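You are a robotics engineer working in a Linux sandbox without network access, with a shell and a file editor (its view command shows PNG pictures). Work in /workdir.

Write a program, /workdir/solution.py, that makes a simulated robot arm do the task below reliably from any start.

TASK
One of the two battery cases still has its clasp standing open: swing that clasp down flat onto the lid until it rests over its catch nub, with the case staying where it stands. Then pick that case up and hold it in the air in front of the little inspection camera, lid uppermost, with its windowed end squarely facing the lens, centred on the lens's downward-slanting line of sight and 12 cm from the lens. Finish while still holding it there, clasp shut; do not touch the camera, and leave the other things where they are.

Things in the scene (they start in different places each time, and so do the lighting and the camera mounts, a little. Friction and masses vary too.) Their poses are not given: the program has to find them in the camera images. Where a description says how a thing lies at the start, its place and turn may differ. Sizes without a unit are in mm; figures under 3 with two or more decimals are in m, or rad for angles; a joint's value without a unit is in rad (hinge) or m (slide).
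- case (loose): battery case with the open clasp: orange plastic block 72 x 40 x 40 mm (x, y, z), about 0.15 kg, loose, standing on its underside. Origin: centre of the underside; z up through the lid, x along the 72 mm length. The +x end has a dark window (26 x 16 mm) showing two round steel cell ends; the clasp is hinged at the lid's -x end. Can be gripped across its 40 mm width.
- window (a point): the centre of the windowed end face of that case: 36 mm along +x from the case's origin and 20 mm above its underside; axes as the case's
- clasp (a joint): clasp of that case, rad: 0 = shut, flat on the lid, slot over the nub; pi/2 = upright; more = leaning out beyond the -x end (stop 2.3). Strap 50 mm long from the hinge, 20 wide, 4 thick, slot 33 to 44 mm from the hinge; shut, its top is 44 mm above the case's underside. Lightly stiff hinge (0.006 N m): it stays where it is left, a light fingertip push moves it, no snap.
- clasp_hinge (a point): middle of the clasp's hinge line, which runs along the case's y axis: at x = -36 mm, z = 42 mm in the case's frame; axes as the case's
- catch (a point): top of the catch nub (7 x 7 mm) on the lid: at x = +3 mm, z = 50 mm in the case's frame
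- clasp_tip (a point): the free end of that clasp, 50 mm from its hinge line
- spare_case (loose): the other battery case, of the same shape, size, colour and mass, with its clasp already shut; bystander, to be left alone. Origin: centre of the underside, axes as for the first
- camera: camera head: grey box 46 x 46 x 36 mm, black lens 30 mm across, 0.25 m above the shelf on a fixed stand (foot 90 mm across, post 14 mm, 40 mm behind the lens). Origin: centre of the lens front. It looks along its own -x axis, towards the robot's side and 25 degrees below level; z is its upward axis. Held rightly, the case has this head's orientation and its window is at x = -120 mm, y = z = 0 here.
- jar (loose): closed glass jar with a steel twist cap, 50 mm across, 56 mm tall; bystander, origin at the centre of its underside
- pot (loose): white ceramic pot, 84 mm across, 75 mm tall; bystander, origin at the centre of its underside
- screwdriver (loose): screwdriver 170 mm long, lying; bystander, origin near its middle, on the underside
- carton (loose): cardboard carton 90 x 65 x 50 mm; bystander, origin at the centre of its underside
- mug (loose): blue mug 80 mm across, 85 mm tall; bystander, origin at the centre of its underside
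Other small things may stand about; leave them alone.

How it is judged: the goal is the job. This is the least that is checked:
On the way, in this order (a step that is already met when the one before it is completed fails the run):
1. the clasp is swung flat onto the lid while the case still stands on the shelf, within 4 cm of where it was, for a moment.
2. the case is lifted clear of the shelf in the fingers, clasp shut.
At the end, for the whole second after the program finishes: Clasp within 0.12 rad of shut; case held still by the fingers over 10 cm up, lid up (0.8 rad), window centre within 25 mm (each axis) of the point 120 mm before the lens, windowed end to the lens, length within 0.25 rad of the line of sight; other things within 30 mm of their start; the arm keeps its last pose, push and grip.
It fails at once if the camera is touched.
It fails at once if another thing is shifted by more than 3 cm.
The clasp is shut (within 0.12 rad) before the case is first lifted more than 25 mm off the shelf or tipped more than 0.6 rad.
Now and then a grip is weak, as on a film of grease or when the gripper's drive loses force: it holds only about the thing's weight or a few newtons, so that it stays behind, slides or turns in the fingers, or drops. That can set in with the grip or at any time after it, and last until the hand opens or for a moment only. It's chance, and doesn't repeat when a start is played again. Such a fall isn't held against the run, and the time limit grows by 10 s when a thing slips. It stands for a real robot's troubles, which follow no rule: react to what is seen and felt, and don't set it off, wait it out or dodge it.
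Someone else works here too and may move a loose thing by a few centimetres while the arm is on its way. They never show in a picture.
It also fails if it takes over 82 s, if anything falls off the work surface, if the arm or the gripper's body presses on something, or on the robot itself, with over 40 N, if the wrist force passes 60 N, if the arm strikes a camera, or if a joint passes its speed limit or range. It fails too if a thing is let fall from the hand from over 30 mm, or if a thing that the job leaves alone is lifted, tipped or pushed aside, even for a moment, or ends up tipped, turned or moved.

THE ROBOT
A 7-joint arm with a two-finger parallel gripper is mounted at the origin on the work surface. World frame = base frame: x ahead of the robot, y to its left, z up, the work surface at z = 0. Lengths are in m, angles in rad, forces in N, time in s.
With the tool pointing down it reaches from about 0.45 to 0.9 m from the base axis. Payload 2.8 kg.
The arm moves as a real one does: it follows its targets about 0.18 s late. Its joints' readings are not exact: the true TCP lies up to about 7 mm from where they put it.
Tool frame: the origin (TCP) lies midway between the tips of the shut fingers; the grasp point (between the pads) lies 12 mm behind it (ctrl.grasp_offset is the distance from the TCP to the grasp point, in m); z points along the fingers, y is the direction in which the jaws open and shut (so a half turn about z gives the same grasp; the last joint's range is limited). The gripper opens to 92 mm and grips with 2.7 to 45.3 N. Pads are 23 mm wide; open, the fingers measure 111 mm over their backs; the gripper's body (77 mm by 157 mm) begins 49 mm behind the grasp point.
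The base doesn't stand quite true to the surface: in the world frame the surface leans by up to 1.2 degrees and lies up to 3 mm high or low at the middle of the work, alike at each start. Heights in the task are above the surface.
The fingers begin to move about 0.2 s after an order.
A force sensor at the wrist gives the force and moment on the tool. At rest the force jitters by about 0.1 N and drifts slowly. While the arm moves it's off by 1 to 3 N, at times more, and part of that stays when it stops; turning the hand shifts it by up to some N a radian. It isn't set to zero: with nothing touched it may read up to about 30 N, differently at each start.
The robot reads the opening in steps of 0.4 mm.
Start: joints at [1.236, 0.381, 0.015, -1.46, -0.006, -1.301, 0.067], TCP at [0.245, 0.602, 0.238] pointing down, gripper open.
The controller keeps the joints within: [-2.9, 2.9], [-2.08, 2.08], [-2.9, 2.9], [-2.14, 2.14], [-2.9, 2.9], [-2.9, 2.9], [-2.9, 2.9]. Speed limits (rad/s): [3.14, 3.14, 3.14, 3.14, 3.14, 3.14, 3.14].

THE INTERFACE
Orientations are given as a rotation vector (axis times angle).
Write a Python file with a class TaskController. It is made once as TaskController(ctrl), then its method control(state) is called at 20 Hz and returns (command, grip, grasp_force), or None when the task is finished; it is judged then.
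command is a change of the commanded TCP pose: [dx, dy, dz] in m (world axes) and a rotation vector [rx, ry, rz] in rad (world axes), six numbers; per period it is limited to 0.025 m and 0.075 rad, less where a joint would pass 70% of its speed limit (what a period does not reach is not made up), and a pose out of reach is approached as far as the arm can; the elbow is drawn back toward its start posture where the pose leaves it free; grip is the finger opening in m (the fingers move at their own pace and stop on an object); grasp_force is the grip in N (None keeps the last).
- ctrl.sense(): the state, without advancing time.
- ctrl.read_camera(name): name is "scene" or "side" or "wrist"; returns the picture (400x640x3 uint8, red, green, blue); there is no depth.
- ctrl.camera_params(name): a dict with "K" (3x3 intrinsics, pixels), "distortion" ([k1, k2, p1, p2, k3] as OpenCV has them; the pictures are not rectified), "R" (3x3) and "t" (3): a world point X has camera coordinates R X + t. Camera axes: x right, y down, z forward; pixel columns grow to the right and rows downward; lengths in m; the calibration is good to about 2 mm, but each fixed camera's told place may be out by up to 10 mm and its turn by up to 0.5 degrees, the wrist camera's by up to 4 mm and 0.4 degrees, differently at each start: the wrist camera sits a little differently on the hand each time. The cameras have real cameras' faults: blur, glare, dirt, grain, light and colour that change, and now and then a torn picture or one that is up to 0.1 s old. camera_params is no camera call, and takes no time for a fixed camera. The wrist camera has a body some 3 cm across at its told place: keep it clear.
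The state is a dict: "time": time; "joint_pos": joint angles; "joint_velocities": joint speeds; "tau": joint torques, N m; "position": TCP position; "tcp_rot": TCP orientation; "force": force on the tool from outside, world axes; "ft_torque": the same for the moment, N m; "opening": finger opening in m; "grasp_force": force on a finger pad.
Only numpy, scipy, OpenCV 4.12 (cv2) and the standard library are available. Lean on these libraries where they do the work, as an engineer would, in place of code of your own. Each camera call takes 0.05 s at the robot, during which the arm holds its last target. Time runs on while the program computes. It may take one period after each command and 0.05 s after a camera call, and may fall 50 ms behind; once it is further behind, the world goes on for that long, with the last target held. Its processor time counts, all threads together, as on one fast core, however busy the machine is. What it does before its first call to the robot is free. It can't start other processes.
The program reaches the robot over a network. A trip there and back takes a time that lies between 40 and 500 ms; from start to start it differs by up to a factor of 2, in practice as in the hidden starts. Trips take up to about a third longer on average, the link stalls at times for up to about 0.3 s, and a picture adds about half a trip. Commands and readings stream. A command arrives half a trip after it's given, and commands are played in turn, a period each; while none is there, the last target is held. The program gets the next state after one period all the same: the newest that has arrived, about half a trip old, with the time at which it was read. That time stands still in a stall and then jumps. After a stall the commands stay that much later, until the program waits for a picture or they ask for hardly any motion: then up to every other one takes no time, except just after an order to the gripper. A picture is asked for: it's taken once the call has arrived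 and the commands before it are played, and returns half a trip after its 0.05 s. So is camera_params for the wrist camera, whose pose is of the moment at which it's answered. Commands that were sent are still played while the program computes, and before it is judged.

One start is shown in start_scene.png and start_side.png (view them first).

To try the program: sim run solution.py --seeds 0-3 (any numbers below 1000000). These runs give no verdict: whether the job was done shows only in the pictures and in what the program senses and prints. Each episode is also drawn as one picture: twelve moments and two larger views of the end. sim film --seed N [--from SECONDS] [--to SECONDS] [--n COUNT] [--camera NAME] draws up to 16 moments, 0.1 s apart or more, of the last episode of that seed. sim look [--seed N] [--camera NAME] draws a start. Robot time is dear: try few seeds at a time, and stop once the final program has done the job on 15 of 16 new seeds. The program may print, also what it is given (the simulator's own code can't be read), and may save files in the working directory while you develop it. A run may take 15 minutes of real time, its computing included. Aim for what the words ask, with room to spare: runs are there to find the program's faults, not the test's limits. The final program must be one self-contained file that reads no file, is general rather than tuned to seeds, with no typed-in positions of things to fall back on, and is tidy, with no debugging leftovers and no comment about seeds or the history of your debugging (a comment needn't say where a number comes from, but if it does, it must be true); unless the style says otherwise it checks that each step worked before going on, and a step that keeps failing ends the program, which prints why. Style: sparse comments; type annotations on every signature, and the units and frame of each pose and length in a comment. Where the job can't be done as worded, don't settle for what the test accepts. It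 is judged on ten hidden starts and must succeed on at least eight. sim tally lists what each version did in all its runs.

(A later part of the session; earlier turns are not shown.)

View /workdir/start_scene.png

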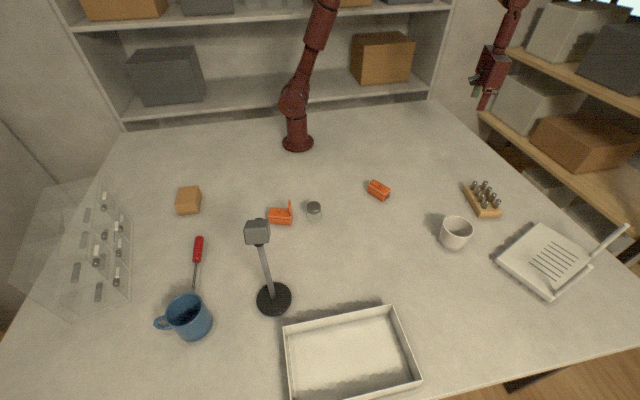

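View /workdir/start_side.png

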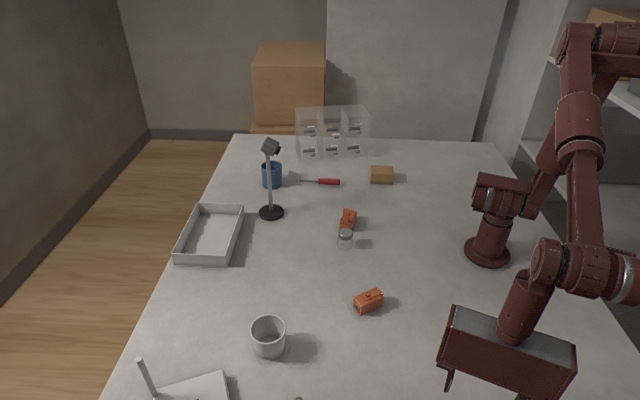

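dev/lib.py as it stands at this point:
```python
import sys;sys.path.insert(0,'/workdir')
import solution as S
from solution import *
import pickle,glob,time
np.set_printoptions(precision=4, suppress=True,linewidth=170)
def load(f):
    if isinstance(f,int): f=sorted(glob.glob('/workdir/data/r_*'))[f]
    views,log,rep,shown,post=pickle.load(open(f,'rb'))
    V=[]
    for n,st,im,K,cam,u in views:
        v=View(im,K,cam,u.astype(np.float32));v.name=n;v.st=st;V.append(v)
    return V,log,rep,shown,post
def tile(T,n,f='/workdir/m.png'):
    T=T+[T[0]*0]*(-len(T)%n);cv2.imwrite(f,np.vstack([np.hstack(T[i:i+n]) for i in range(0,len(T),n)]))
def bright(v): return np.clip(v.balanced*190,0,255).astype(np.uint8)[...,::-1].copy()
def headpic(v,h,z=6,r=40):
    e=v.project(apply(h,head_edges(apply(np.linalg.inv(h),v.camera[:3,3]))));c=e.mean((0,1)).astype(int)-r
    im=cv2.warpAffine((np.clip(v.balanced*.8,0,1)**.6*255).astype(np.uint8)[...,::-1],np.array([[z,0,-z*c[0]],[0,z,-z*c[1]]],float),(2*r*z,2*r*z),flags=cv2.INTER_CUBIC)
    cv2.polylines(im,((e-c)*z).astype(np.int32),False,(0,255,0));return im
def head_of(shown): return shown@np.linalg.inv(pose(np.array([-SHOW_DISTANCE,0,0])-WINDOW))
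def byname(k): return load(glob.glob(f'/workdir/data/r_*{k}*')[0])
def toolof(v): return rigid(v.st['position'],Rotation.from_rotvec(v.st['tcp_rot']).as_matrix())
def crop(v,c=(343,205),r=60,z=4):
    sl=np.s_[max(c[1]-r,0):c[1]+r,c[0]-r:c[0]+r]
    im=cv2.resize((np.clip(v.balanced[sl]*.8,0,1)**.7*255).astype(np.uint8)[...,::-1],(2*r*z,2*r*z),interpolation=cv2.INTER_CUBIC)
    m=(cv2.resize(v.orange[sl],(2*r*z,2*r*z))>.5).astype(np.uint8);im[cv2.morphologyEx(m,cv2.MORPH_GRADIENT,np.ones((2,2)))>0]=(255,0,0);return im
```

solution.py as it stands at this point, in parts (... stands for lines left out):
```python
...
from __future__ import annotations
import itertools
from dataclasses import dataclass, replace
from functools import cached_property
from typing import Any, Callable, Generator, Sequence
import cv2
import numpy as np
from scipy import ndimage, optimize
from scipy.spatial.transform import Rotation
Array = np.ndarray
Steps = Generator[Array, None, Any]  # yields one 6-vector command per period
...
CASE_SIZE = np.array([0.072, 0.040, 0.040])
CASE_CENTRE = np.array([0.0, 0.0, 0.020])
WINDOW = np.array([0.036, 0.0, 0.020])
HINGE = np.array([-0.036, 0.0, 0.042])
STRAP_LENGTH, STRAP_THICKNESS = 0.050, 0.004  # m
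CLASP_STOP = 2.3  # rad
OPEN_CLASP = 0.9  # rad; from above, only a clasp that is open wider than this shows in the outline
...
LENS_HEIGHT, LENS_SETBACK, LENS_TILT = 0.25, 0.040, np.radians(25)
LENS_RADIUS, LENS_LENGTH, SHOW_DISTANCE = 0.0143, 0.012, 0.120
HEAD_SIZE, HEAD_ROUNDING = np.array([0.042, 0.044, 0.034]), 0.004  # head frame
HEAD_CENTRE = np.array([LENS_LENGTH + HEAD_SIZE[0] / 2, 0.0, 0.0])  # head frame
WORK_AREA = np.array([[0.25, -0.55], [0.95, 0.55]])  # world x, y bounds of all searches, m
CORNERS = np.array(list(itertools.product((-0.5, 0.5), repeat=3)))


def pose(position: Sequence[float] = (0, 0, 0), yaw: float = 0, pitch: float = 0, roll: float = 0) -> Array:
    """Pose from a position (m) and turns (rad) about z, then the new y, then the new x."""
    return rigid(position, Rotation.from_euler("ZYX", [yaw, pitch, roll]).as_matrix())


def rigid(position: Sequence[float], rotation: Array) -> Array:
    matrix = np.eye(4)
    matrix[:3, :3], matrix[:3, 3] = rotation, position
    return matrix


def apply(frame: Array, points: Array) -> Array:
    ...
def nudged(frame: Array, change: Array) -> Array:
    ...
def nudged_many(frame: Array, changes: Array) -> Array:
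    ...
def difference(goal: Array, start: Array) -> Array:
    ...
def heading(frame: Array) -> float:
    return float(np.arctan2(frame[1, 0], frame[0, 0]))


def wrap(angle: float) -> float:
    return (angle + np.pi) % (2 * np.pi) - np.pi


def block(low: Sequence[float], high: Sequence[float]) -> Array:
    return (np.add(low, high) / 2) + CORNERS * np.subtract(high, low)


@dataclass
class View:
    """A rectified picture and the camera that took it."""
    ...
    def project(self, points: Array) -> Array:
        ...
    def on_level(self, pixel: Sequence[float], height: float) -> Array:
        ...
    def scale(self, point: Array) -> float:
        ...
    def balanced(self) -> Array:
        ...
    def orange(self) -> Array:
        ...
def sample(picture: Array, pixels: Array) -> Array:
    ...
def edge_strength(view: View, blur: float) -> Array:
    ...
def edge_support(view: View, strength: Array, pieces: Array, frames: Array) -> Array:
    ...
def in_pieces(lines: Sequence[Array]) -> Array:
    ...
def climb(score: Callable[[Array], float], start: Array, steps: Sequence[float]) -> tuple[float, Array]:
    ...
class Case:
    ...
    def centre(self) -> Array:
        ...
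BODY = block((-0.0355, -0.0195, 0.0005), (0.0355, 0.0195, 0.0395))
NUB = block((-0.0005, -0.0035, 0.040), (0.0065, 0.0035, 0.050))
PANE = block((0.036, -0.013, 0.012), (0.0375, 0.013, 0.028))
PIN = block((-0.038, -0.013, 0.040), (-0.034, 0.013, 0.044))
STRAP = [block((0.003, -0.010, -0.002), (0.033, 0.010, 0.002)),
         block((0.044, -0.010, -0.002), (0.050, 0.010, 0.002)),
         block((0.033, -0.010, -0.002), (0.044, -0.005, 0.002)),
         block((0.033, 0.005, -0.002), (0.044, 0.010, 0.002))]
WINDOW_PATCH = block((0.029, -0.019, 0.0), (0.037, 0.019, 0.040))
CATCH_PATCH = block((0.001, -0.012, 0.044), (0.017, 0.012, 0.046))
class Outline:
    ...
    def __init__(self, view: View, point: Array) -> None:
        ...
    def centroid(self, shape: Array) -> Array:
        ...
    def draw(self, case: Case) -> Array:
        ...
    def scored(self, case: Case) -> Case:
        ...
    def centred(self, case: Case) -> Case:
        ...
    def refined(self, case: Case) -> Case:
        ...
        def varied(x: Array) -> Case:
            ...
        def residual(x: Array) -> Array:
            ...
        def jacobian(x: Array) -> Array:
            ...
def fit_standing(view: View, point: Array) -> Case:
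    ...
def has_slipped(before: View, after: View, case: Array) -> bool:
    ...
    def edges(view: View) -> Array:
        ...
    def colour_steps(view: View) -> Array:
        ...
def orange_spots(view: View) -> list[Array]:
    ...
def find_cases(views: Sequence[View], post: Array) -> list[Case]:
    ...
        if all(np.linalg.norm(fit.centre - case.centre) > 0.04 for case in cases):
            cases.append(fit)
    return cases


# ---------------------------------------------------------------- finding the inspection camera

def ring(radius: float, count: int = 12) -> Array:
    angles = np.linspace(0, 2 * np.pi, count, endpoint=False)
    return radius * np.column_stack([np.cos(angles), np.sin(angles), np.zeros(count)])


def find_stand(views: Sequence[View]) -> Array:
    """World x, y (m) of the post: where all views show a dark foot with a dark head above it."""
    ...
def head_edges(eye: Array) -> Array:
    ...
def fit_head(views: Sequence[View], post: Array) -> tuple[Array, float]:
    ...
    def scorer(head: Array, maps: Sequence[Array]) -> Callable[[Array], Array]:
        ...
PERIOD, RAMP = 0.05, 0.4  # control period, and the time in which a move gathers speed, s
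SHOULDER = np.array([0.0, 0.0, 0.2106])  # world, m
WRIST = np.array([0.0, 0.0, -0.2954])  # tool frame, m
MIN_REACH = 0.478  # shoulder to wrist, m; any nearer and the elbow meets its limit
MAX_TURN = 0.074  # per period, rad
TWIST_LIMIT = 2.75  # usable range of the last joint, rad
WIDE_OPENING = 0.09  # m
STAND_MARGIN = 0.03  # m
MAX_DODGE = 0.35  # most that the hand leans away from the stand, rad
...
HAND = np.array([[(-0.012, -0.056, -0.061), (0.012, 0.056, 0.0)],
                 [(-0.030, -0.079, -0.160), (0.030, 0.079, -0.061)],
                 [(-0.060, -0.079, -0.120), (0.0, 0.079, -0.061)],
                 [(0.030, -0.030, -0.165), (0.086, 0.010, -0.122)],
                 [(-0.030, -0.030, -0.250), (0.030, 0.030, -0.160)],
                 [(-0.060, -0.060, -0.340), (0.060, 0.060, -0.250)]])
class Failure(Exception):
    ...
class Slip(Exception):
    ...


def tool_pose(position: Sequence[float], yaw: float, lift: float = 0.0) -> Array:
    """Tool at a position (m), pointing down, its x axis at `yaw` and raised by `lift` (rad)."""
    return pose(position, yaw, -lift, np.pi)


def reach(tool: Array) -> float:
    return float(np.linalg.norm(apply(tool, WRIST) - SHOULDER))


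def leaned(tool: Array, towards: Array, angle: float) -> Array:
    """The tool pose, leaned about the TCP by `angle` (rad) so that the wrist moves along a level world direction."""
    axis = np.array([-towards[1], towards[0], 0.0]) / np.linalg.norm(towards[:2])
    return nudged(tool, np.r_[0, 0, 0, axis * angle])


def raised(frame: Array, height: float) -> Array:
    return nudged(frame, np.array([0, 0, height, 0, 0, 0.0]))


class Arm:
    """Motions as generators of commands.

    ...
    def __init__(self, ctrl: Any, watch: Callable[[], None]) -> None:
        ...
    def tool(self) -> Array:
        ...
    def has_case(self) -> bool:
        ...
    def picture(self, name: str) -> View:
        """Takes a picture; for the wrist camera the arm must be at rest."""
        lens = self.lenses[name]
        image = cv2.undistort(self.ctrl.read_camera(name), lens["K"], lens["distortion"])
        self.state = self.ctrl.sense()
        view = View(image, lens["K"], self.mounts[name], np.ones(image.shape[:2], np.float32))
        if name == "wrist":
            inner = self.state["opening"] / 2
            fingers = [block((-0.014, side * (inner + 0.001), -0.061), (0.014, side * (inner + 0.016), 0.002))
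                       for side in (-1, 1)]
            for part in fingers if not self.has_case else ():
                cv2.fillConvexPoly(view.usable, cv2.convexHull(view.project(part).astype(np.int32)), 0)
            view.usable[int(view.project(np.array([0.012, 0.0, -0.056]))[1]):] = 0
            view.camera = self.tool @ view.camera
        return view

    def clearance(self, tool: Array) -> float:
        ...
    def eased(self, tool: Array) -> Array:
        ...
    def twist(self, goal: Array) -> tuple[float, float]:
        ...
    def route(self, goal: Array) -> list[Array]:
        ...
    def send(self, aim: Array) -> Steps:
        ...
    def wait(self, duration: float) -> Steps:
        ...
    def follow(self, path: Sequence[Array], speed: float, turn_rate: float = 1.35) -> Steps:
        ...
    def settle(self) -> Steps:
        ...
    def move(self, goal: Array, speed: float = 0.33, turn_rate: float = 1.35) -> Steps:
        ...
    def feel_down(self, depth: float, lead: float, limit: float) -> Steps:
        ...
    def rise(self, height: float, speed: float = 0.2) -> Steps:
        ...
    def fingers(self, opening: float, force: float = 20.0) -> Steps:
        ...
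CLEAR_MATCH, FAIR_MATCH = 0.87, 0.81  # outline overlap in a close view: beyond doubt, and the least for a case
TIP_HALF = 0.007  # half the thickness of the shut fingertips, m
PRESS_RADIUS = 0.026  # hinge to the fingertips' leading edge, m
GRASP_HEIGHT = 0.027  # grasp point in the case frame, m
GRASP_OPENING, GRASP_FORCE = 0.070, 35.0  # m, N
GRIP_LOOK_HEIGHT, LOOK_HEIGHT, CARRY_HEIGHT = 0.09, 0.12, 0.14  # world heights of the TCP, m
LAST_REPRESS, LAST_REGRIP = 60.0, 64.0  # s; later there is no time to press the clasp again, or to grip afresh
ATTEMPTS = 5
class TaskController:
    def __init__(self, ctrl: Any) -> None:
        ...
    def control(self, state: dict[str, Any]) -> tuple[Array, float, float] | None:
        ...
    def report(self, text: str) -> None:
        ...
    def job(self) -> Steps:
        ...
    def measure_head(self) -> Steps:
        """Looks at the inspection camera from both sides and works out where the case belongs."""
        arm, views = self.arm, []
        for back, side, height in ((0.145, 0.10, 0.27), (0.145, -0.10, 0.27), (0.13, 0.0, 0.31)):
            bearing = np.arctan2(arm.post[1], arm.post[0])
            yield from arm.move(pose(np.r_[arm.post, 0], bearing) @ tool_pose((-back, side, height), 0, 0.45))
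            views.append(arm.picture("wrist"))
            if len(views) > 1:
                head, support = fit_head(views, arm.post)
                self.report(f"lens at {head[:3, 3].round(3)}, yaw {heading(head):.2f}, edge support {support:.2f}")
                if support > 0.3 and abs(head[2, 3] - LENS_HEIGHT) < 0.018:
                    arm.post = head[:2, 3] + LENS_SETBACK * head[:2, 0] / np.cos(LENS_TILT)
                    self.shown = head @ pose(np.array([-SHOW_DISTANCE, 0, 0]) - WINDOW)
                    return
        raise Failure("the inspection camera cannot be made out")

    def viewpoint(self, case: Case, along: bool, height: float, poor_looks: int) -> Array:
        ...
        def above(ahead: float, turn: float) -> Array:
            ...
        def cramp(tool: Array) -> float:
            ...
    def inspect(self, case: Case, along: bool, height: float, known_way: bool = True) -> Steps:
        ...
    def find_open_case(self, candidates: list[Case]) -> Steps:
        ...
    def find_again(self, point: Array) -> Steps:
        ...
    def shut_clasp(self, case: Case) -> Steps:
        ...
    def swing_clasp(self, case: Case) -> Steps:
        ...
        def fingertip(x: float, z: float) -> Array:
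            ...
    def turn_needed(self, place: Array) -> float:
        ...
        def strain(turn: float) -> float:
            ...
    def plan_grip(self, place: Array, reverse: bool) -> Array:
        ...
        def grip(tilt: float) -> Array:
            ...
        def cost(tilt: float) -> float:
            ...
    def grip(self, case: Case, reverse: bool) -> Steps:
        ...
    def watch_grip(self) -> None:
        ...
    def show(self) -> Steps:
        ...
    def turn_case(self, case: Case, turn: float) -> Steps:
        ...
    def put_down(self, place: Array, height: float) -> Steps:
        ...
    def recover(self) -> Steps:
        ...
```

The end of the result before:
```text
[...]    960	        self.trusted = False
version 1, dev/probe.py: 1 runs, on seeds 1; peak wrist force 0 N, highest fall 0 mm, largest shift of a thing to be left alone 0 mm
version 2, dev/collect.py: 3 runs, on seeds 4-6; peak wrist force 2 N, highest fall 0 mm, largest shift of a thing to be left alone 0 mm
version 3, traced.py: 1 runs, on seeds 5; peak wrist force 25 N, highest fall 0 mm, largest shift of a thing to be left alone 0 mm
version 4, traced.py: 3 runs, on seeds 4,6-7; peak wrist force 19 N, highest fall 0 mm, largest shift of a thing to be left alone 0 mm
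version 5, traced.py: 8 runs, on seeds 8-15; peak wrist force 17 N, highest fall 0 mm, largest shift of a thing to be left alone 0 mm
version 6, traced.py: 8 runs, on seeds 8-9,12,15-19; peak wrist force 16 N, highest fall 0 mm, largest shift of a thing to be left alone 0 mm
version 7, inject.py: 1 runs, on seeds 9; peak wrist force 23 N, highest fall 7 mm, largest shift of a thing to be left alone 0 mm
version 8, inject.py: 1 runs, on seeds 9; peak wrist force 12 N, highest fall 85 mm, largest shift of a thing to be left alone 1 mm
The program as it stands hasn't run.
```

```bash
cd /workdir && cat -n solution.py | sed -n '705,752p;957,1000p'
```

```text
   705	                if support > 0.3 and abs(head[2, 3] - LENS_HEIGHT) < 0.018:
   706	                    arm.post = head[:2, 3] + LENS_SETBACK * head[:2, 0] / np.cos(LENS_TILT)
   707	                    self.shown = head @ pose(np.array([-SHOW_DISTANCE, 0, 0]) - WINDOW)
   708	                    return
   709	        raise Failure("the inspection camera cannot be made out")
   710	
   711	    def viewpoint(self, case: Case, along: bool, height: float, poor_looks: int) -> Array:
   712	        """Tool pose over a case at a world height (m), its x axis along or across the case.
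   713	
   714	        Across, it lies towards the windowed end, from where an open clasp stands out best, and it is turned
   715	        the way that leaves most room for swinging the clasp. After poor looks it moves on, to get clear of
   716	        glare, dirt or something orange in the background.
   717	        """
   718	        def above(ahead: float, turn: float) -> Array:
   719	            return tool_pose(np.r_[apply(case.frame, np.array([ahead, 0, 0]))[:2], height], heading(case.frame) + turn)
   720	
   721	        def cramp(tool: Array) -> float:
   722	            return max(0.0, 1 - self.arm.clearance(tool) / STAND_MARGIN)
   723	
   724	        options, aside = [], (0.0, 0.03, -0.03)[poor_looks] if along else 0.0
   725	        for turn in (0, np.pi) if along else (-np.pi / 2, np.pi / 2):
   726	            for ahead in (0.0, -0.03, 0.03) if along else (0.06, 0.03, 0.0, -0.03, -0.06):
   727	                tool = above(ahead, turn) @ pose((-0.01 - abs(aside), aside, 0))
   728	                twist = abs(self.arm.twist(tool)[1])
   729	                if along:
   730	                    cost = 0.1 * turn + abs(ahead)
   731	                else:
   732	                    cost = 0.01 * twist + abs(ahead - 0.06 * (1 - poor_looks))
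   733	                    cost += 0.1 * (cramp(above(-0.085, turn)) + cramp(above(0.03, turn)))
   734	                options.append((cost + 0.02 * cramp(tool) + cramp(self.arm.eased(tool)) + (twist > TWIST_LIMIT), tool))
   735	        return min(options, key=lambda option: option[0])[1]
   736	
   737	    def inspect(self, case: Case, along: bool, height: float, known_way: bool = True) -> Steps:
   738	        """Hovers over a case until it is seen well and where it is expected; returns the best sighting.
   739	
   740	        A shut case looks much alike from both ends, so it keeps the way it faces if that is known.
   741	        """
   742	        looks: list[Case] = []
   743	        for _ in range(3):
   744	            poor_looks = sum(look.match <= CLEAR_MATCH for look in looks)
   745	            yield from self.arm.move(self.viewpoint(case, along, height, poor_looks))
   746	            view = self.arm.picture("wrist")
   747	            spot = min(orange_spots(view), key=lambda point: np.linalg.norm(point - case.centre), default=None)
   748	            if spot is None or np.linalg.norm(spot - case.centre) > 0.1:
   749	                seen = replace(case, match=0.0)
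   750	            else:
   751	                seen = fit_standing(view, spot)
   752	            if known_way and seen.clasp < OPEN_CLASP and seen.frame[:3, 0] @ case.frame[:3, 0] < 0:
   957	    def recover(self) -> Steps:
   958	        """Sets the case down for a fresh grip, or finds it where it fell; returns it standing."""
   959	        arm, lost_at = self.arm, self.arm.tool[:3, 3]
   960	        self.trusted = False
   961	        self.gripping = self.gripping and arm.state["opening"] >= 0.003
   962	        yield from arm.wait(0.3)
   963	        yield from arm.settle()
   964	        if self.gripping and arm.has_case:
   965	            return (yield from self.put_down(self.place, 0.025))
   966	        if self.gripping:  # caught askew, or by the clasp
   967	            lost_at = (yield from self.put_down(self.place, 0.06)).centre
   968	        return (yield from self.find_again(lost_at))
```

```bash
cd /workdir && python - <<'E'
s=open('solution.py').read()
old='''            inner = self.state["opening"] / 2
            fingers = [block((-0.014, side * (inner + 0.001), -0.061), (0.014, side * (inner + 0.016), 0.002))
                       for side in (-1, 1)]
            for part in fingers if not self.has_case else ():
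                cv2.fillConvexPoly(view.usable, cv2.convexHull(view.project(part).astype(np.int32)), 0)
'''
new='''            inner = self.state["opening"] / 2  # the hand's parts are masked in the tool frame, m
            if not self.has_case:
                for side in (-1, 1):
                    finger = block((-0.014, side * (inner + 0.001), -0.061), (0.014, side * (inner + 0.016), 0.002))
                    cv2.fillConvexPoly(view.usable, cv2.convexHull(view.project(finger).astype(np.int32)), 0)
'''
assert old in s; s=s.replace(old,new)
old='''        arm, views = self.arm, []
        for back'''
new='''        arm, views = self.arm, []
        # TCP from the post's foot, m: back towards the base, to the left, and up.
        for back'''
assert old in s; s=s.replace(old,new)
old='''def rigid(position: Sequence[float], rotation: Array) -> Array:
'''
new=old+'''    """Pose from a position (m) and a rotation matrix."""
'''
s=s.replace(old,new)
old='''def block(low: Sequence[float], high: Sequence[float]) -> Array:
'''
s=s.replace(old,old+'''    """The eight corners of a box, from its low and high corner (m, in the same frame)."""
''')
old='''def reach(tool: Array) -> float:
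'''
s=s.replace(old,old+'''    """Distance (m) from shoulder to wrist at a tool pose."""
''')
old='''def raised(frame: Array, height: float) -> Array:
'''
s=s.replace(old,old+'''    """The pose shifted by `height` (m) along world z."""
''')
old='''def ring(radius: float, count: int = 12) -> Array:
'''
s=s.replace(old,old+'''    """Points around the origin of an x-y plane, m."""
''')
open('solution.py','w').write(s)
E
awk 'length>120' solution.py; python -c "import solution"; sim run solution.py --seeds 20-23
```

```text
seed 20: ran (39.26 s, 1.43 s of it while the program computed)
  peaks (forces smoothed over 0.04 s; joint_speed as a share of its limit): {'wrist_N': 11.03, 'joint_speed': 0.42}; upsets: ['case was moved 26 mm at 7.7 s']
  printed:
      6.3 s  lens at [0.675 0.081 0.252], yaw 0.01, edge support 0.55
      8.9 s  case at [ 0.371  0.255 -0.002], yaw -0.46, clasp 1.35, match 0.91
     10.5 s  case at [ 0.372  0.254 -0.002], yaw -0.47, clasp 1.37, match 0.93
     21.0 s  strap stands 4.0 mm above the lid: shut
     24.9 s  case at [ 0.372  0.254 -0.   ], yaw -0.46, clasp 0.00, match 0.95
     37.8 s  by the arm's readings the window is 1 mm and 0.00 rad from its place
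     37.8 s  done: the case is held in front of the lens, clasp shut
seed 21: ran (40.06 s, 1.41 s of it while the program computed)
  peaks (forces smoothed over 0.04 s; joint_speed as a share of its limit): {'wrist_N': 8.73, 'joint_speed': 0.4}
  printed:
      6.4 s  lens at [ 0.663 -0.071  0.255], yaw -0.23, edge support 0.54
      9.7 s  case at [0.596 0.309 0.002], yaw 0.04, clasp 1.44, match 0.92
     21.0 s  strap stands 3.8 mm above the lid: shut
     26.2 s  case at [0.597 0.305 0.001], yaw 0.04, clasp 0.00, match 0.94
     38.6 s  by the arm's readings the window is 1 mm and 0.00 rad from its place
     38.6 s  done: the case is held in front of the lens, clasp shut
seed 22: ran (42.28 s, 1.45 s of it while the program computed)
  peaks (forces smoothed over 0.04 s; joint_speed as a share of its limit): {'wrist_N': 13.21, 'joint_speed': 0.41}
  printed:
      7.5 s  lens at [ 0.618 -0.141  0.251], yaw 0.10, edge support 0.56
     10.6 s  case at [ 0.519  0.14  -0.006], yaw 3.00, clasp 1.60, match 0.92
     21.3 s  strap stands 4.2 mm above the lid: shut
     25.3 s  case at [ 0.519  0.142 -0.002], yaw 2.97, clasp 0.00, match 0.94
     40.7 s  by the arm's readings the window is 1 mm and 0.00 rad from its place
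     40.7 s  done: the case is held in front of the lens, clasp shut
seed 23: ran (38.28 s, 1.47 s of it while the program computed)
  peaks (forces smoothed over 0.04 s; joint_speed as a share of its limit): {'wrist_N': 11.33, 'joint_speed': 0.4}; upsets: ['case was moved 27 mm at 6.9 s']
  printed:
      6.0 s  lens at [0.708 0.049 0.249], yaw -0.24, edge support 0.47
      8.9 s  case at [ 0.508 -0.132  0.   ], yaw -2.62, clasp 1.74, match 0.91
     19.8 s  strap stands 3.8 mm above the lid: shut
     23.9 s  case at [ 0.511 -0.132  0.005], yaw -2.62, clasp 0.00, match 0.95
     36.8 s  by the arm's readings the window is 1 mm and 0.00 rad from its place
     36.8 s  done: the case is held in front of the lens, clasp shut
seed 20 drawn, picture: /workdir/pics/film_30_20.png
seed 21 drawn, picture: /workdir/pics/film_30_21.png
seed 22 drawn, picture: /workdir/pics/film_30_22.png
seed 23 drawn, picture: /workdir/pics/film_30_23.png
4 run
```

View /workdir/pics/film_30_20.png

```bash
cd /workdir && cat > dev/ends.py <<'E'
import sys,cv2,glob,numpy as np
ims=[]
for s in sys.argv[1:]:
    f=max(glob.glob(f'pics/film_*_{s}.png'),key=lambda p:int(p.split('_')[1]))
    im=cv2.imread(f)[675:]; cv2.putText(im,s,(10,60),0,1,(0,0,255),2); ims.append(im)
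cv2.imwrite('pics/ends.png',np.vstack(ims)); print(ims[0].shape)
E
python dev/ends.py 20 21 22 23
```

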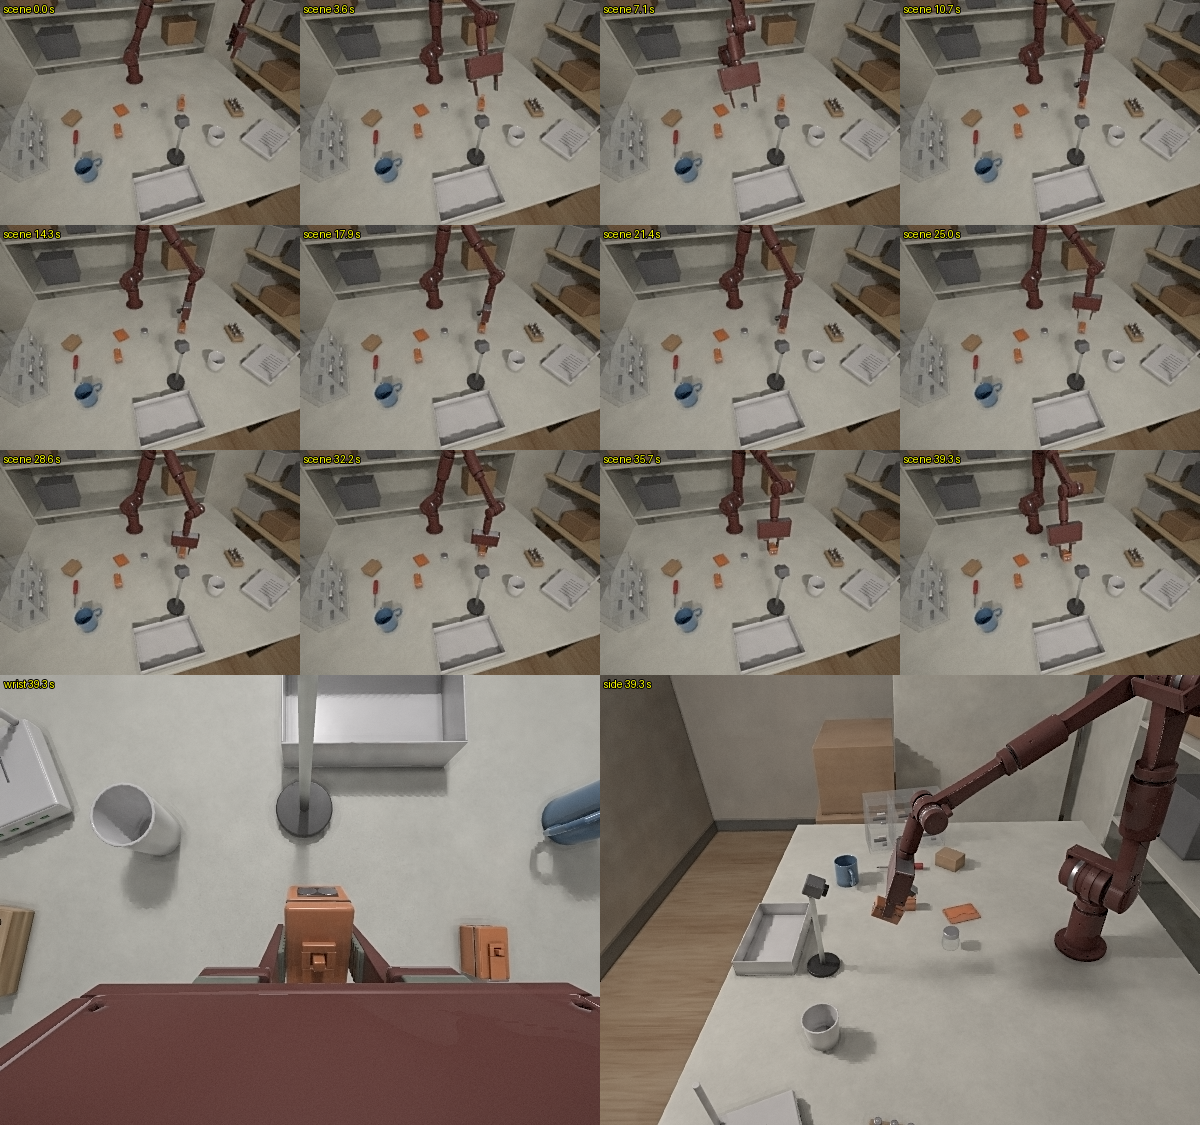

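```text
(450, 1200, 3)
```

View /workdir/pics/ends.png

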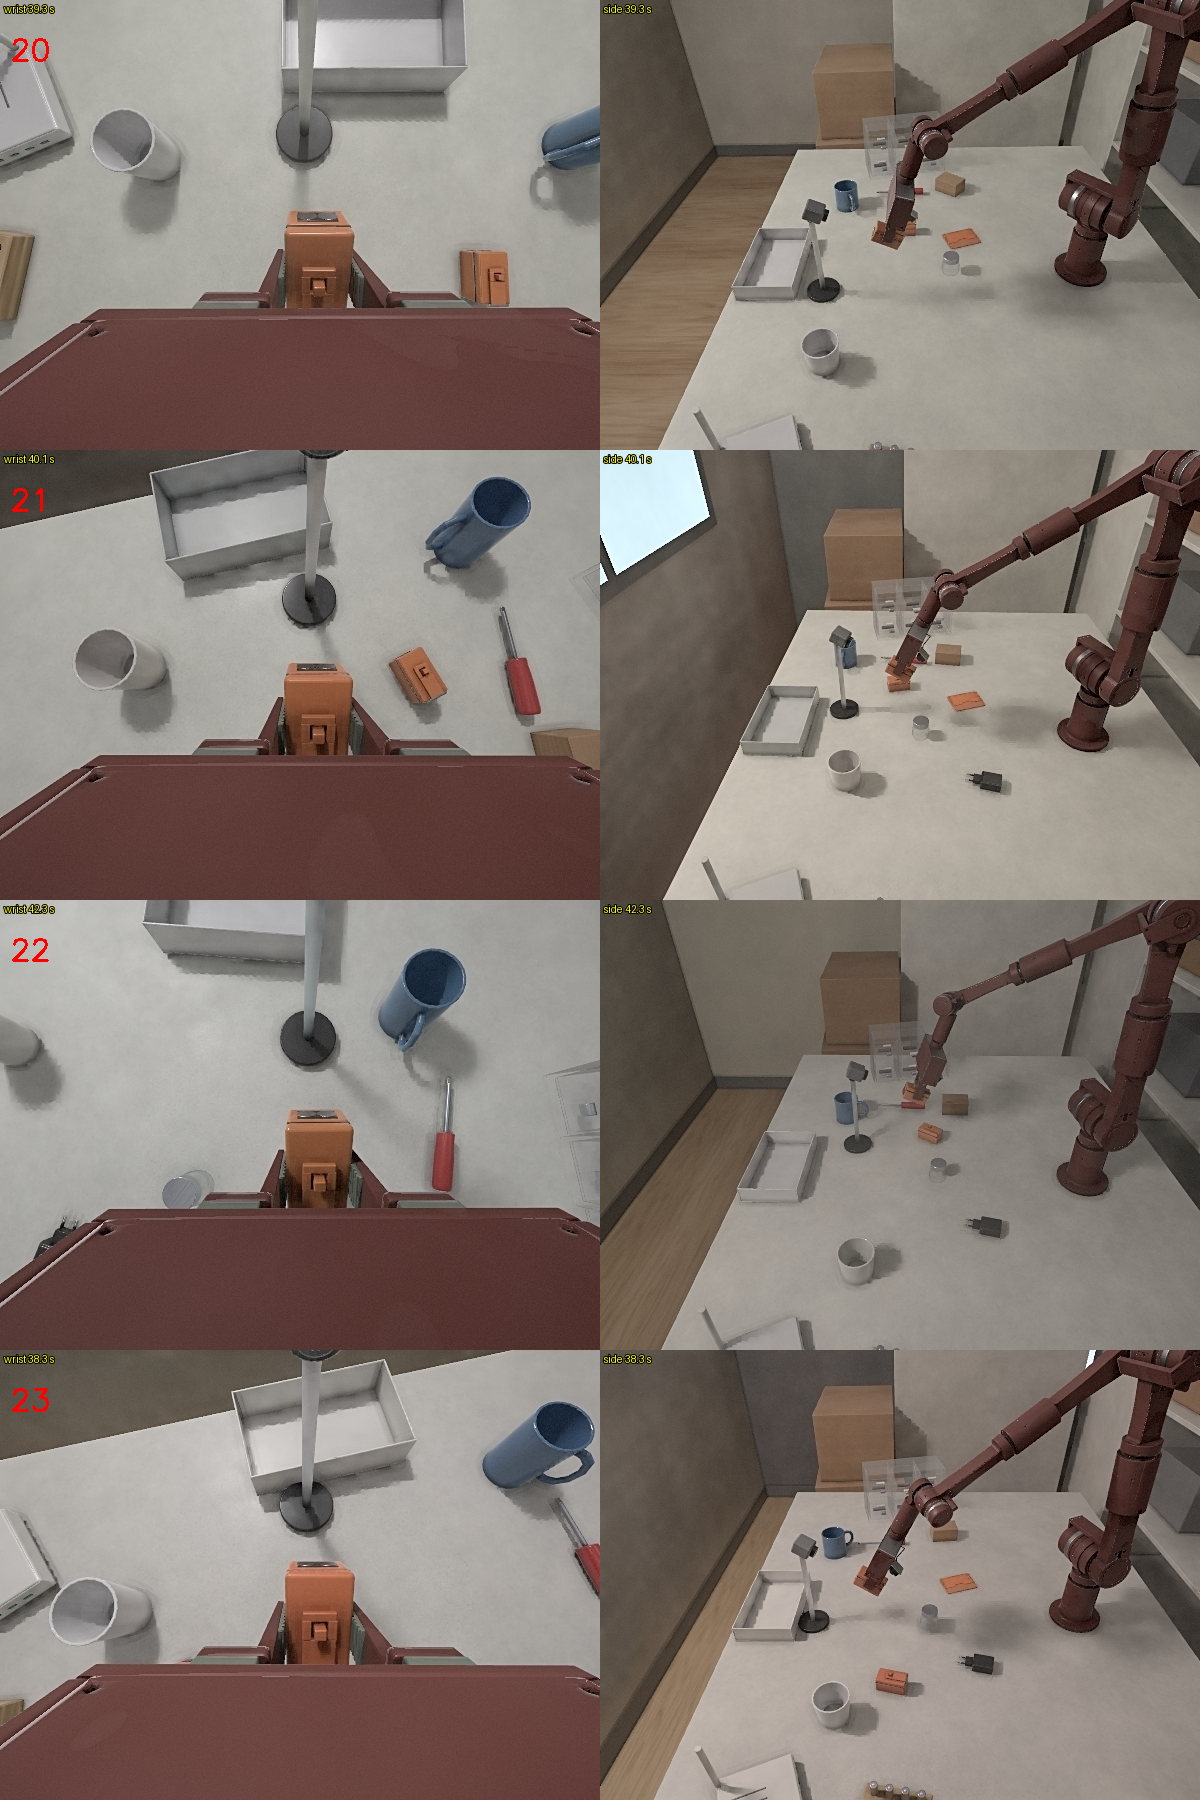

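```bash
cd /workdir && sim run solution.py --seeds 24-27 && python dev/ends.py 24 25 26 27
```

```text
seed 24: ran (52.15 s, 3.71 s of it while the program computed)
  peaks (forces smoothed over 0.04 s; joint_speed as a share of its limit): {'wrist_N': 1.95, 'joint_speed': 0.58}; upsets: ['case was moved 35 mm at 7.9 s']
  printed:
      6.8 s  lens at [0.613 0.062 0.25 ], yaw 0.00, edge support 0.48
     10.3 s  case at [ 0.484  0.198 -0.003], yaw 2.93, clasp 0.00, match 0.93
     13.4 s  case at [ 0.487  0.196 -0.   ], yaw -0.24, clasp 0.00, match 0.93
     16.4 s  case at [ 0.409 -0.068 -0.001], yaw 1.64, clasp 0.00, match 0.93
     18.5 s  case at [ 0.402 -0.092  0.02 ], yaw 0.92, clasp 2.21, match 0.49
     20.2 s  case at [ 0.409 -0.081  0.037], yaw 0.84, clasp 1.57, match 0.60
     21.9 s  case at [ 0.41  -0.065  0.013], yaw 1.44, clasp 1.44, match 0.76
     24.6 s  case at [ 0.333 -0.169  0.034], yaw -2.81, clasp 0.00, match 0.93
     26.5 s  case at [ 0.329 -0.176  0.033], yaw -2.81, clasp 0.00, match 0.93
     28.4 s  case at [ 0.353 -0.163  0.042], yaw 0.38, clasp 0.00, match 0.88
     34.0 s  case at [ 0.482  0.206 -0.003], yaw -0.21, clasp 0.00, match 0.93
     38.1 s  case at [ 0.483  0.198 -0.002], yaw 2.93, clasp 0.00, match 0.91
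     40.8 s  case at [ 0.399 -0.108  0.031], yaw 0.71, clasp 1.63, match 0.45
     42.6 s  case at [ 0.41  -0.076  0.001], yaw 1.65, clasp 0.00, match 0.92
     45.2 s  case at [ 0.409 -0.083  0.036], yaw 0.88, clasp 1.68, match 0.57
     47.0 s  case at [ 0.402 -0.091  0.019], yaw 0.93, clasp 2.28, match 0.49
     48.7 s  case at [ 0.407 -0.084  0.032], yaw 0.89, clasp 1.73, match 0.55
     50.5 s  case at [ 0.409 -0.067  0.012], yaw 1.44, clasp 1.49, match 0.71
     50.5 s  giving up: no case with an open clasp is to be seen
seed 25: ran (49.62 s, 1.61 s of it while the program computed)
  peaks (forces smoothed over 0.04 s; joint_speed as a share of its limit): {'wrist_N': 8.97, 'joint_speed': 0.43}
  printed:
      8.2 s  lens at [ 0.683 -0.194  0.253], yaw -0.06, edge support 0.56
     11.6 s  case at [ 0.451  0.199 -0.002], yaw 0.32, clasp 0.00, match 0.93
     13.4 s  case at [ 0.45   0.196 -0.002], yaw -2.83, clasp 0.00, match 0.90
     18.5 s  case at [ 0.547 -0.234  0.007], yaw -1.32, clasp 1.99, match 0.88
     30.0 s  strap stands 3.3 mm above the lid: shut
     34.8 s  case at [ 0.55  -0.235  0.009], yaw -1.31, clasp 0.00, match 0.90
     48.1 s  by the arm's readings the window is 1 mm and 0.00 rad from its place
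     48.1 s  done: the case is held in front of the lens, clasp shut
seed 26: ran (36.39 s, 1.5 s of it while the program computed)
  peaks (forces smoothed over 0.04 s; joint_speed as a share of its limit): {'wrist_N': 11.2, 'joint_speed': 0.7}
  printed:
      6.2 s  lens at [ 0.641 -0.152  0.253], yaw 0.18, edge support 0.41
      9.0 s  case at [ 0.574  0.162 -0.007], yaw -1.92, clasp 1.79, match 0.93
     17.9 s  strap stands 3.5 mm above the lid: shut
     22.5 s  case at [ 0.58   0.161 -0.003], yaw -1.91, clasp 0.00, match 0.95
     35.0 s  by the arm's readings the window is 1 mm and 0.01 rad from its place
     35.0 s  done: the case is held in front of the lens, clasp shut
seed 27: ran (57.4 s, 1.88 s of it while the program computed)
  peaks (forces smoothed over 0.04 s; joint_speed as a share of its limit): {'wrist_N': 20.02, 'joint_speed': 0.58}; upsets: ['case was moved 32 mm at 12.4 s']
  printed:
      6.3 s  lens at [ 0.71  -0.034  0.249], yaw -0.10, edge support 0.37
      9.3 s  case at [ 0.564  0.224 -0.002], yaw -0.30, clasp 0.00, match 0.94
     10.9 s  case at [ 0.565  0.223 -0.008], yaw 2.85, clasp 0.00, match 0.93
     13.8 s  case at [ 0.437 -0.239  0.001], yaw 2.57, clasp 2.11, match 0.92
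     24.4 s  strap stands 4.5 mm above the lid: shut
     28.0 s  case at [ 0.436 -0.243  0.005], yaw 2.55, clasp 0.00, match 0.93
     28.0 s  turning the case by -1.2 rad, to a heading that the hand can take it from
     43.8 s  case at [ 0.441 -0.24   0.003], yaw 1.35, clasp 0.00, match 0.94
     56.0 s  by the arm's readings the window is 1 mm and 0.00 rad from its place
     56.0 s  done: the case is held in front of the lens, clasp shut
seed 24 drawn, picture: /workdir/pics/film_34_24.png
seed 25 drawn, picture: /workdir/pics/film_34_25.png
seed 26 drawn, picture: /workdir/pics/film_34_26.png
seed 27 drawn, picture: /workdir/pics/film_34_27.png
4 run
(450, 1200, 3)
```

View /workdir/pics/film_34_24.png

View /workdir/pics/ends.png

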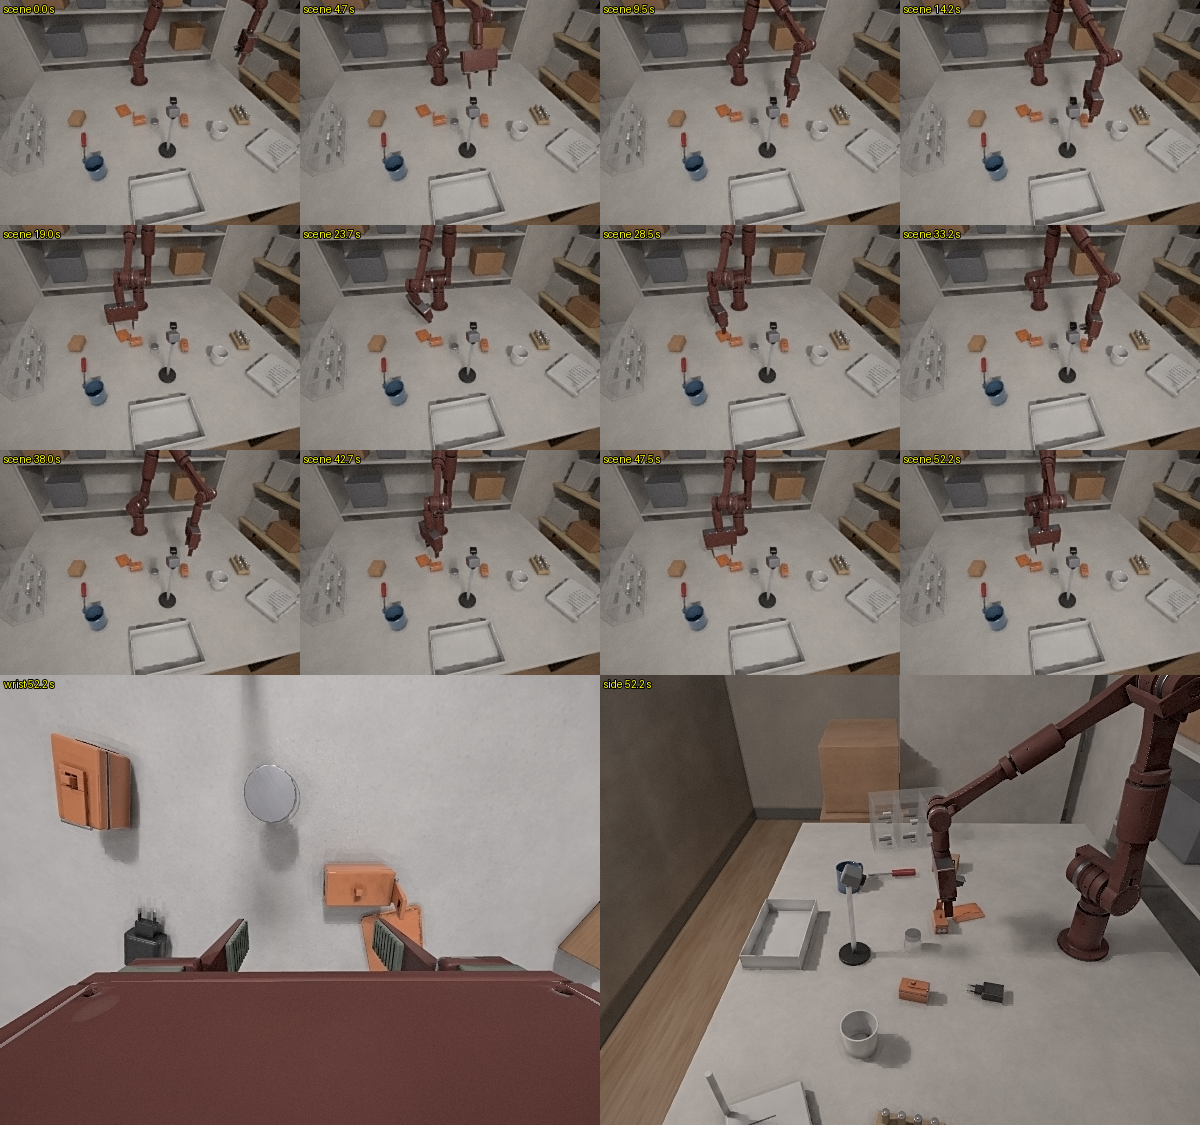

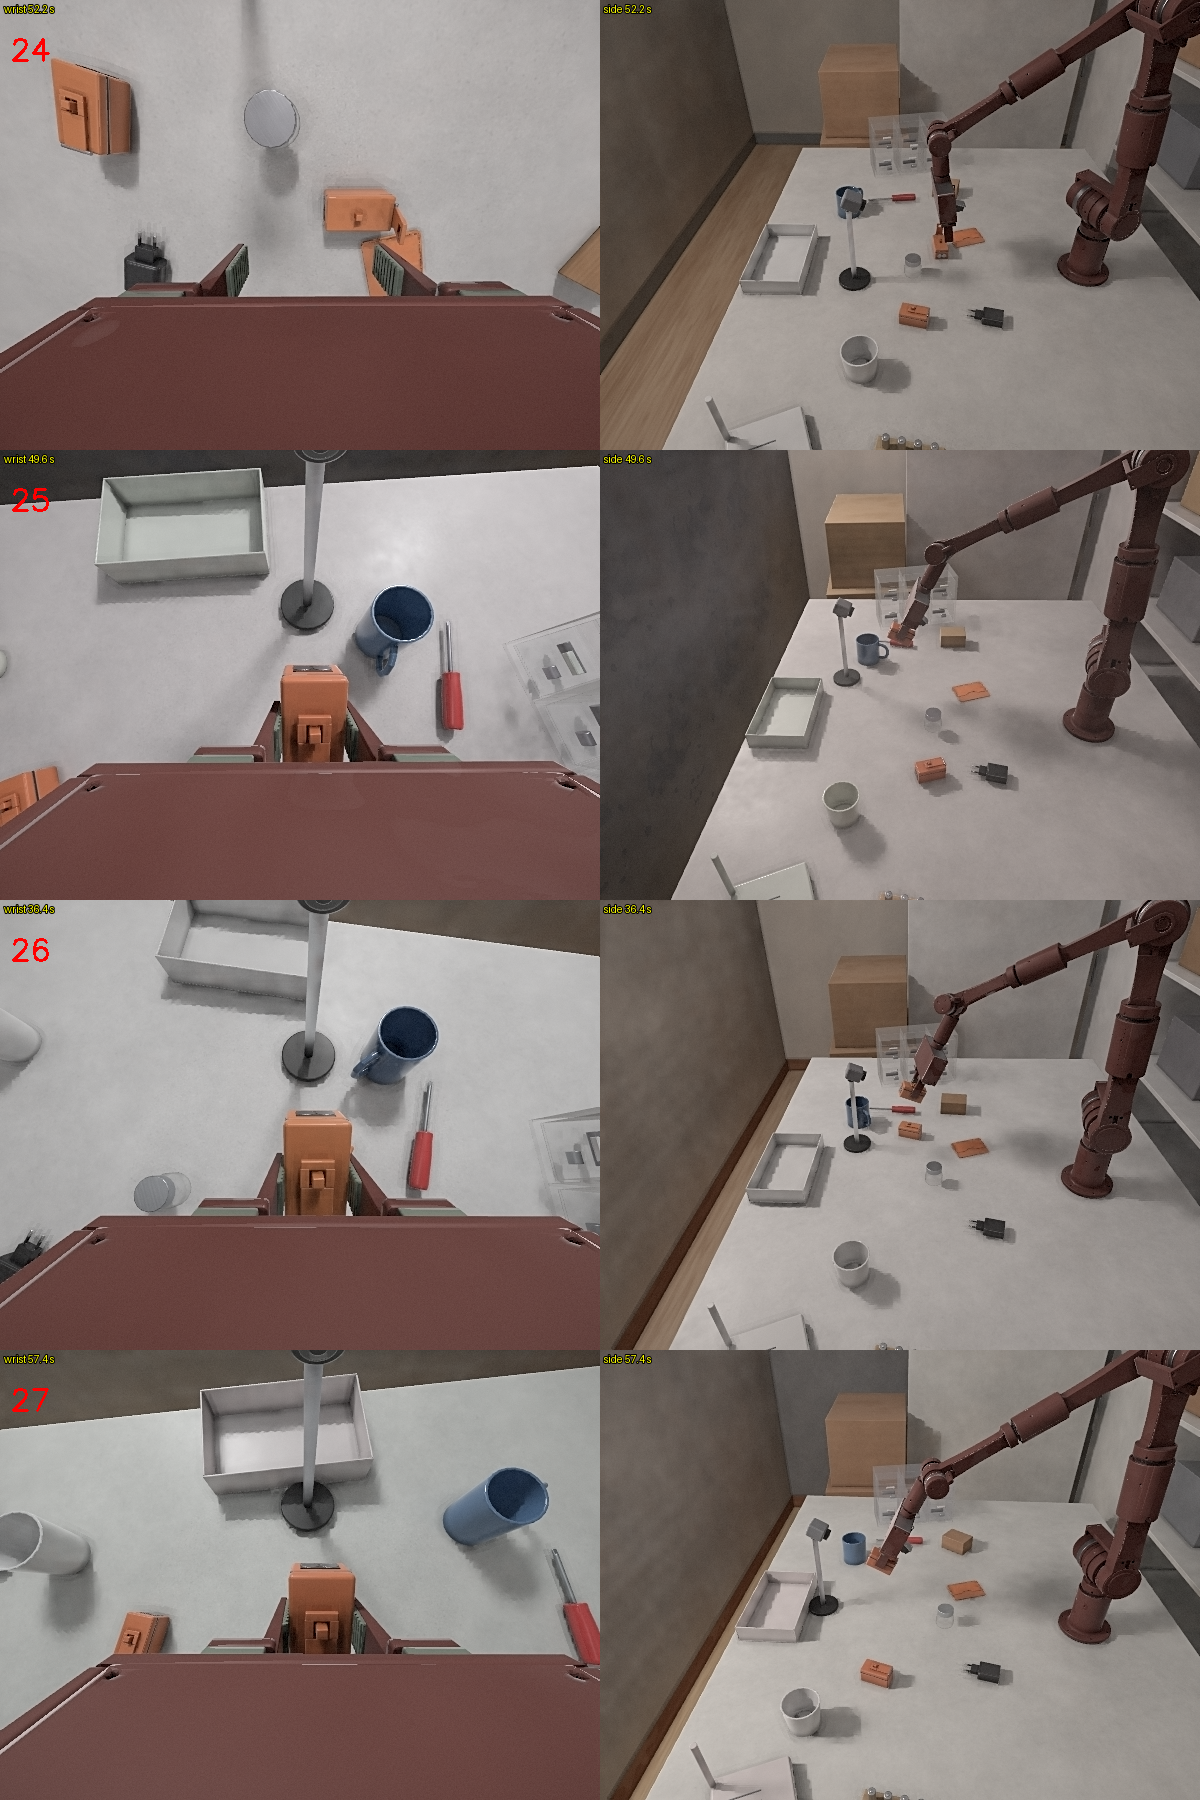

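```bash
cd /workdir && cat dev/trace.py dev/lib.py; cat solution.py dev/trace.py > traced.py; sim run traced.py --seeds 24 | head -40; ls -t data | head -40
```

```text


import pickle as _pk, time as _tm
_Base = TaskController
class TaskController(_Base):
    def __init__(self, ctrl):
        self._views, self._log, self._rep = [], [], []
        super().__init__(ctrl)
        pic = self.arm.picture
        def picture(name):
            v = pic(name); self._views.append((name, self.arm.state, v.image, v.intrinsics, v.camera, v.usable.astype(np.uint8))); return v
        self.arm.picture = picture
    def report(self, text):
        self._rep.append((self.arm.state['time'], text)); super().report(text)
    def control(self, state):
        out = None
        try:
            out = super().control(state)
            self._log.append((state, self.arm.target))
            if out is None:
                self.arm.picture('side'); self.arm.picture('scene')
        finally:
            if out is None or len(self._log) % 100 == 0:
                if not hasattr(self, '_name'):
                    self._name = '/workdir/data/r_%d_%03d.pkl' % (_tm.time() * 10 % 1e7, self.arm.post[0] * 1e4 % 1000); print(self._name)
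                _pk.dump((self._views, self._log, self._rep, self.shown, self.arm.post), open(self._name, 'wb'))
        return out
import sys;sys.path.insert(0,'/workdir')
import solution as S
from solution import *
import pickle,glob,time
np.set_printoptions(precision=4, suppress=True,linewidth=170)
def load(f):
    if isinstance(f,int): f=sorted(glob.glob('/workdir/data/r_*'))[f]
    views,log,rep,shown,post=pickle.load(open(f,'rb'))
    V=[]
    for n,st,im,K,cam,u in views:
        v=View(im,K,cam,u.astype(np.float32));v.name=n;v.st=st;V.append(v)
    return V,log,rep,shown,post
def tile(T,n,f='/workdir/m.png'):
    T=T+[T[0]*0]*(-len(T)%n);cv2.imwrite(f,np.vstack([np.hstack(T[i:i+n]) for i in range(0,len(T),n)]))
def bright(v): return np.clip(v.balanced*190,0,255).astype(np.uint8)[...,::-1].copy()
def headpic(v,h,z=6,r=40):
    e=v.project(apply(h,head_edges(apply(np.linalg.inv(h),v.camera[:3,3]))));c=e.mean((0,1)).astype(int)-r
    im=cv2.warpAffine((np.clip(v.balanced*.8,0,1)**.6*255).astype(np.uint8)[...,::-1],np.array([[z,0,-z*c[0]],[0,z,-z*c[1]]],float),(2*r*z,2*r*z),flags=cv2.INTER_CUBIC)
    cv2.polylines(im,((e-c)*z).astype(np.int32),False,(0,255,0));return im
def head_of(shown): return shown@np.linalg.inv(pose(np.array([-SHOW_DISTANCE,0,0])-WINDOW))
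def byname(k): return load(glob.glob(f'/workdir/data/r_*{k}*')[0])
def toolof(v): return rigid(v.st['position'],Rotation.from_rotvec(v.st['tcp_rot']).as_matrix())
def crop(v,c=(343,205),r=60,z=4):
    sl=np.s_[max(c[1]-r,0):c[1]+r,c[0]-r:c[0]+r]
    im=cv2.resize((np.clip(v.balanced[sl]*.8,0,1)**.7*255).astype(np.uint8)[...,::-1],(2*r*z,2*r*z),interpolation=cv2.INTER_CUBIC)
    m=(cv2.resize(v.orange[sl],(2*r*z,2*r*z))>.5).astype(np.uint8);im[cv2.morphologyEx(m,cv2.MORPH_GRADIENT,np.ones((2,2)))>0]=(255,0,0);return im
seed 24: ran (59.06 s, 1.97 s of it while the program computed)
  peaks (forces smoothed over 0.04 s; joint_speed as a share of its limit): {'wrist_N': 2.07, 'joint_speed': 0.64}; upsets: ['case was moved 35 mm at 7.3 s']
  printed:
      6.5 s  lens at [0.613 0.062 0.25 ], yaw 0.01, edge support 0.48
    /workdir/data/r_2209307_526.pkl
      9.7 s  case at [ 0.484  0.198 -0.003], yaw 2.93, clasp 0.00, match 0.93
     12.5 s  case at [ 0.487  0.196 -0.   ], yaw -0.24, clasp 0.00, match 0.93
     15.7 s  case at [ 0.409 -0.069 -0.001], yaw 1.65, clasp 0.00, match 0.86
     17.4 s  case at [ 0.408 -0.083  0.034], yaw 0.84, clasp 1.56, match 0.59
     19.2 s  case at [ 0.402 -0.093  0.022], yaw 0.90, clasp 2.27, match 0.49
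     20.4 s  case at [ 0.402 -0.092  0.02 ], yaw 0.90, clasp 2.28, match 0.48
     22.0 s  case at [ 0.411 -0.081  0.041], yaw 0.84, clasp 1.54, match 0.61
     23.9 s  case at [ 0.41  -0.065  0.014], yaw 1.44, clasp 1.44, match 0.74
     26.5 s  case at [ 0.332 -0.17   0.034], yaw -2.80, clasp 0.00, match 0.93
     28.3 s  case at [ 0.329 -0.176  0.033], yaw -2.81, clasp 0.00, match 0.93
     30.3 s  case at [ 0.353 -0.163  0.042], yaw 0.38, clasp 0.00, match 0.88
     36.0 s  case at [ 0.482  0.206 -0.004], yaw -0.22, clasp 0.00, match 0.93
     40.0 s  case at [ 0.483  0.197 -0.001], yaw 2.93, clasp 0.00, match 0.91
     43.5 s  case at [ 0.259 -0.426  0.   ], yaw 1.70, clasp 0.00, match 0.00
     45.1 s  case at [ 0.259 -0.426  0.   ], yaw 1.70, clasp 0.00, match 0.00
     48.7 s  case at [ 0.259 -0.426  0.   ], yaw 1.70, clasp 0.00, match 0.00
     53.4 s  case at [ 0.257  0.329 -0.   ], yaw 1.51, clasp 0.00, match 0.00
     55.0 s  case at [ 0.257  0.329 -0.   ], yaw 1.51, clasp 0.00, match 0.00
     56.7 s  case at [ 0.257  0.329 -0.   ], yaw 1.51, clasp 0.00, match 0.00
     56.7 s  giving up: no case with an open clasp is to be seen
seed 24 drawn, picture: /workdir/pics/film_35_24.png
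1 run
r_2209307_526.pkl
r_2203077_574.pkl
r_2201789_574.pkl
r_2191448_062.pkl
r_2191023_334.pkl
r_2190992_515.pkl
r_2191008_600.pkl
r_2190524_575.pkl
r_2190524_893.pkl
r_2190513_464.pkl
r_2190517_121.pkl
r_2187620_122.pkl
r_2187836_753.pkl
r_2187828_600.pkl
r_2187853_471.pkl
r_2187356_005.pkl
r_2187354_673.pkl
r_2187362_574.pkl
r_2187357_894.pkl
r_2184514.pkl
r_2184512.pkl
r_2181863.pkl
c_2176972.pkl
c_2176940.pkl
c_2176917.pkl
start_2174194.pkl
```

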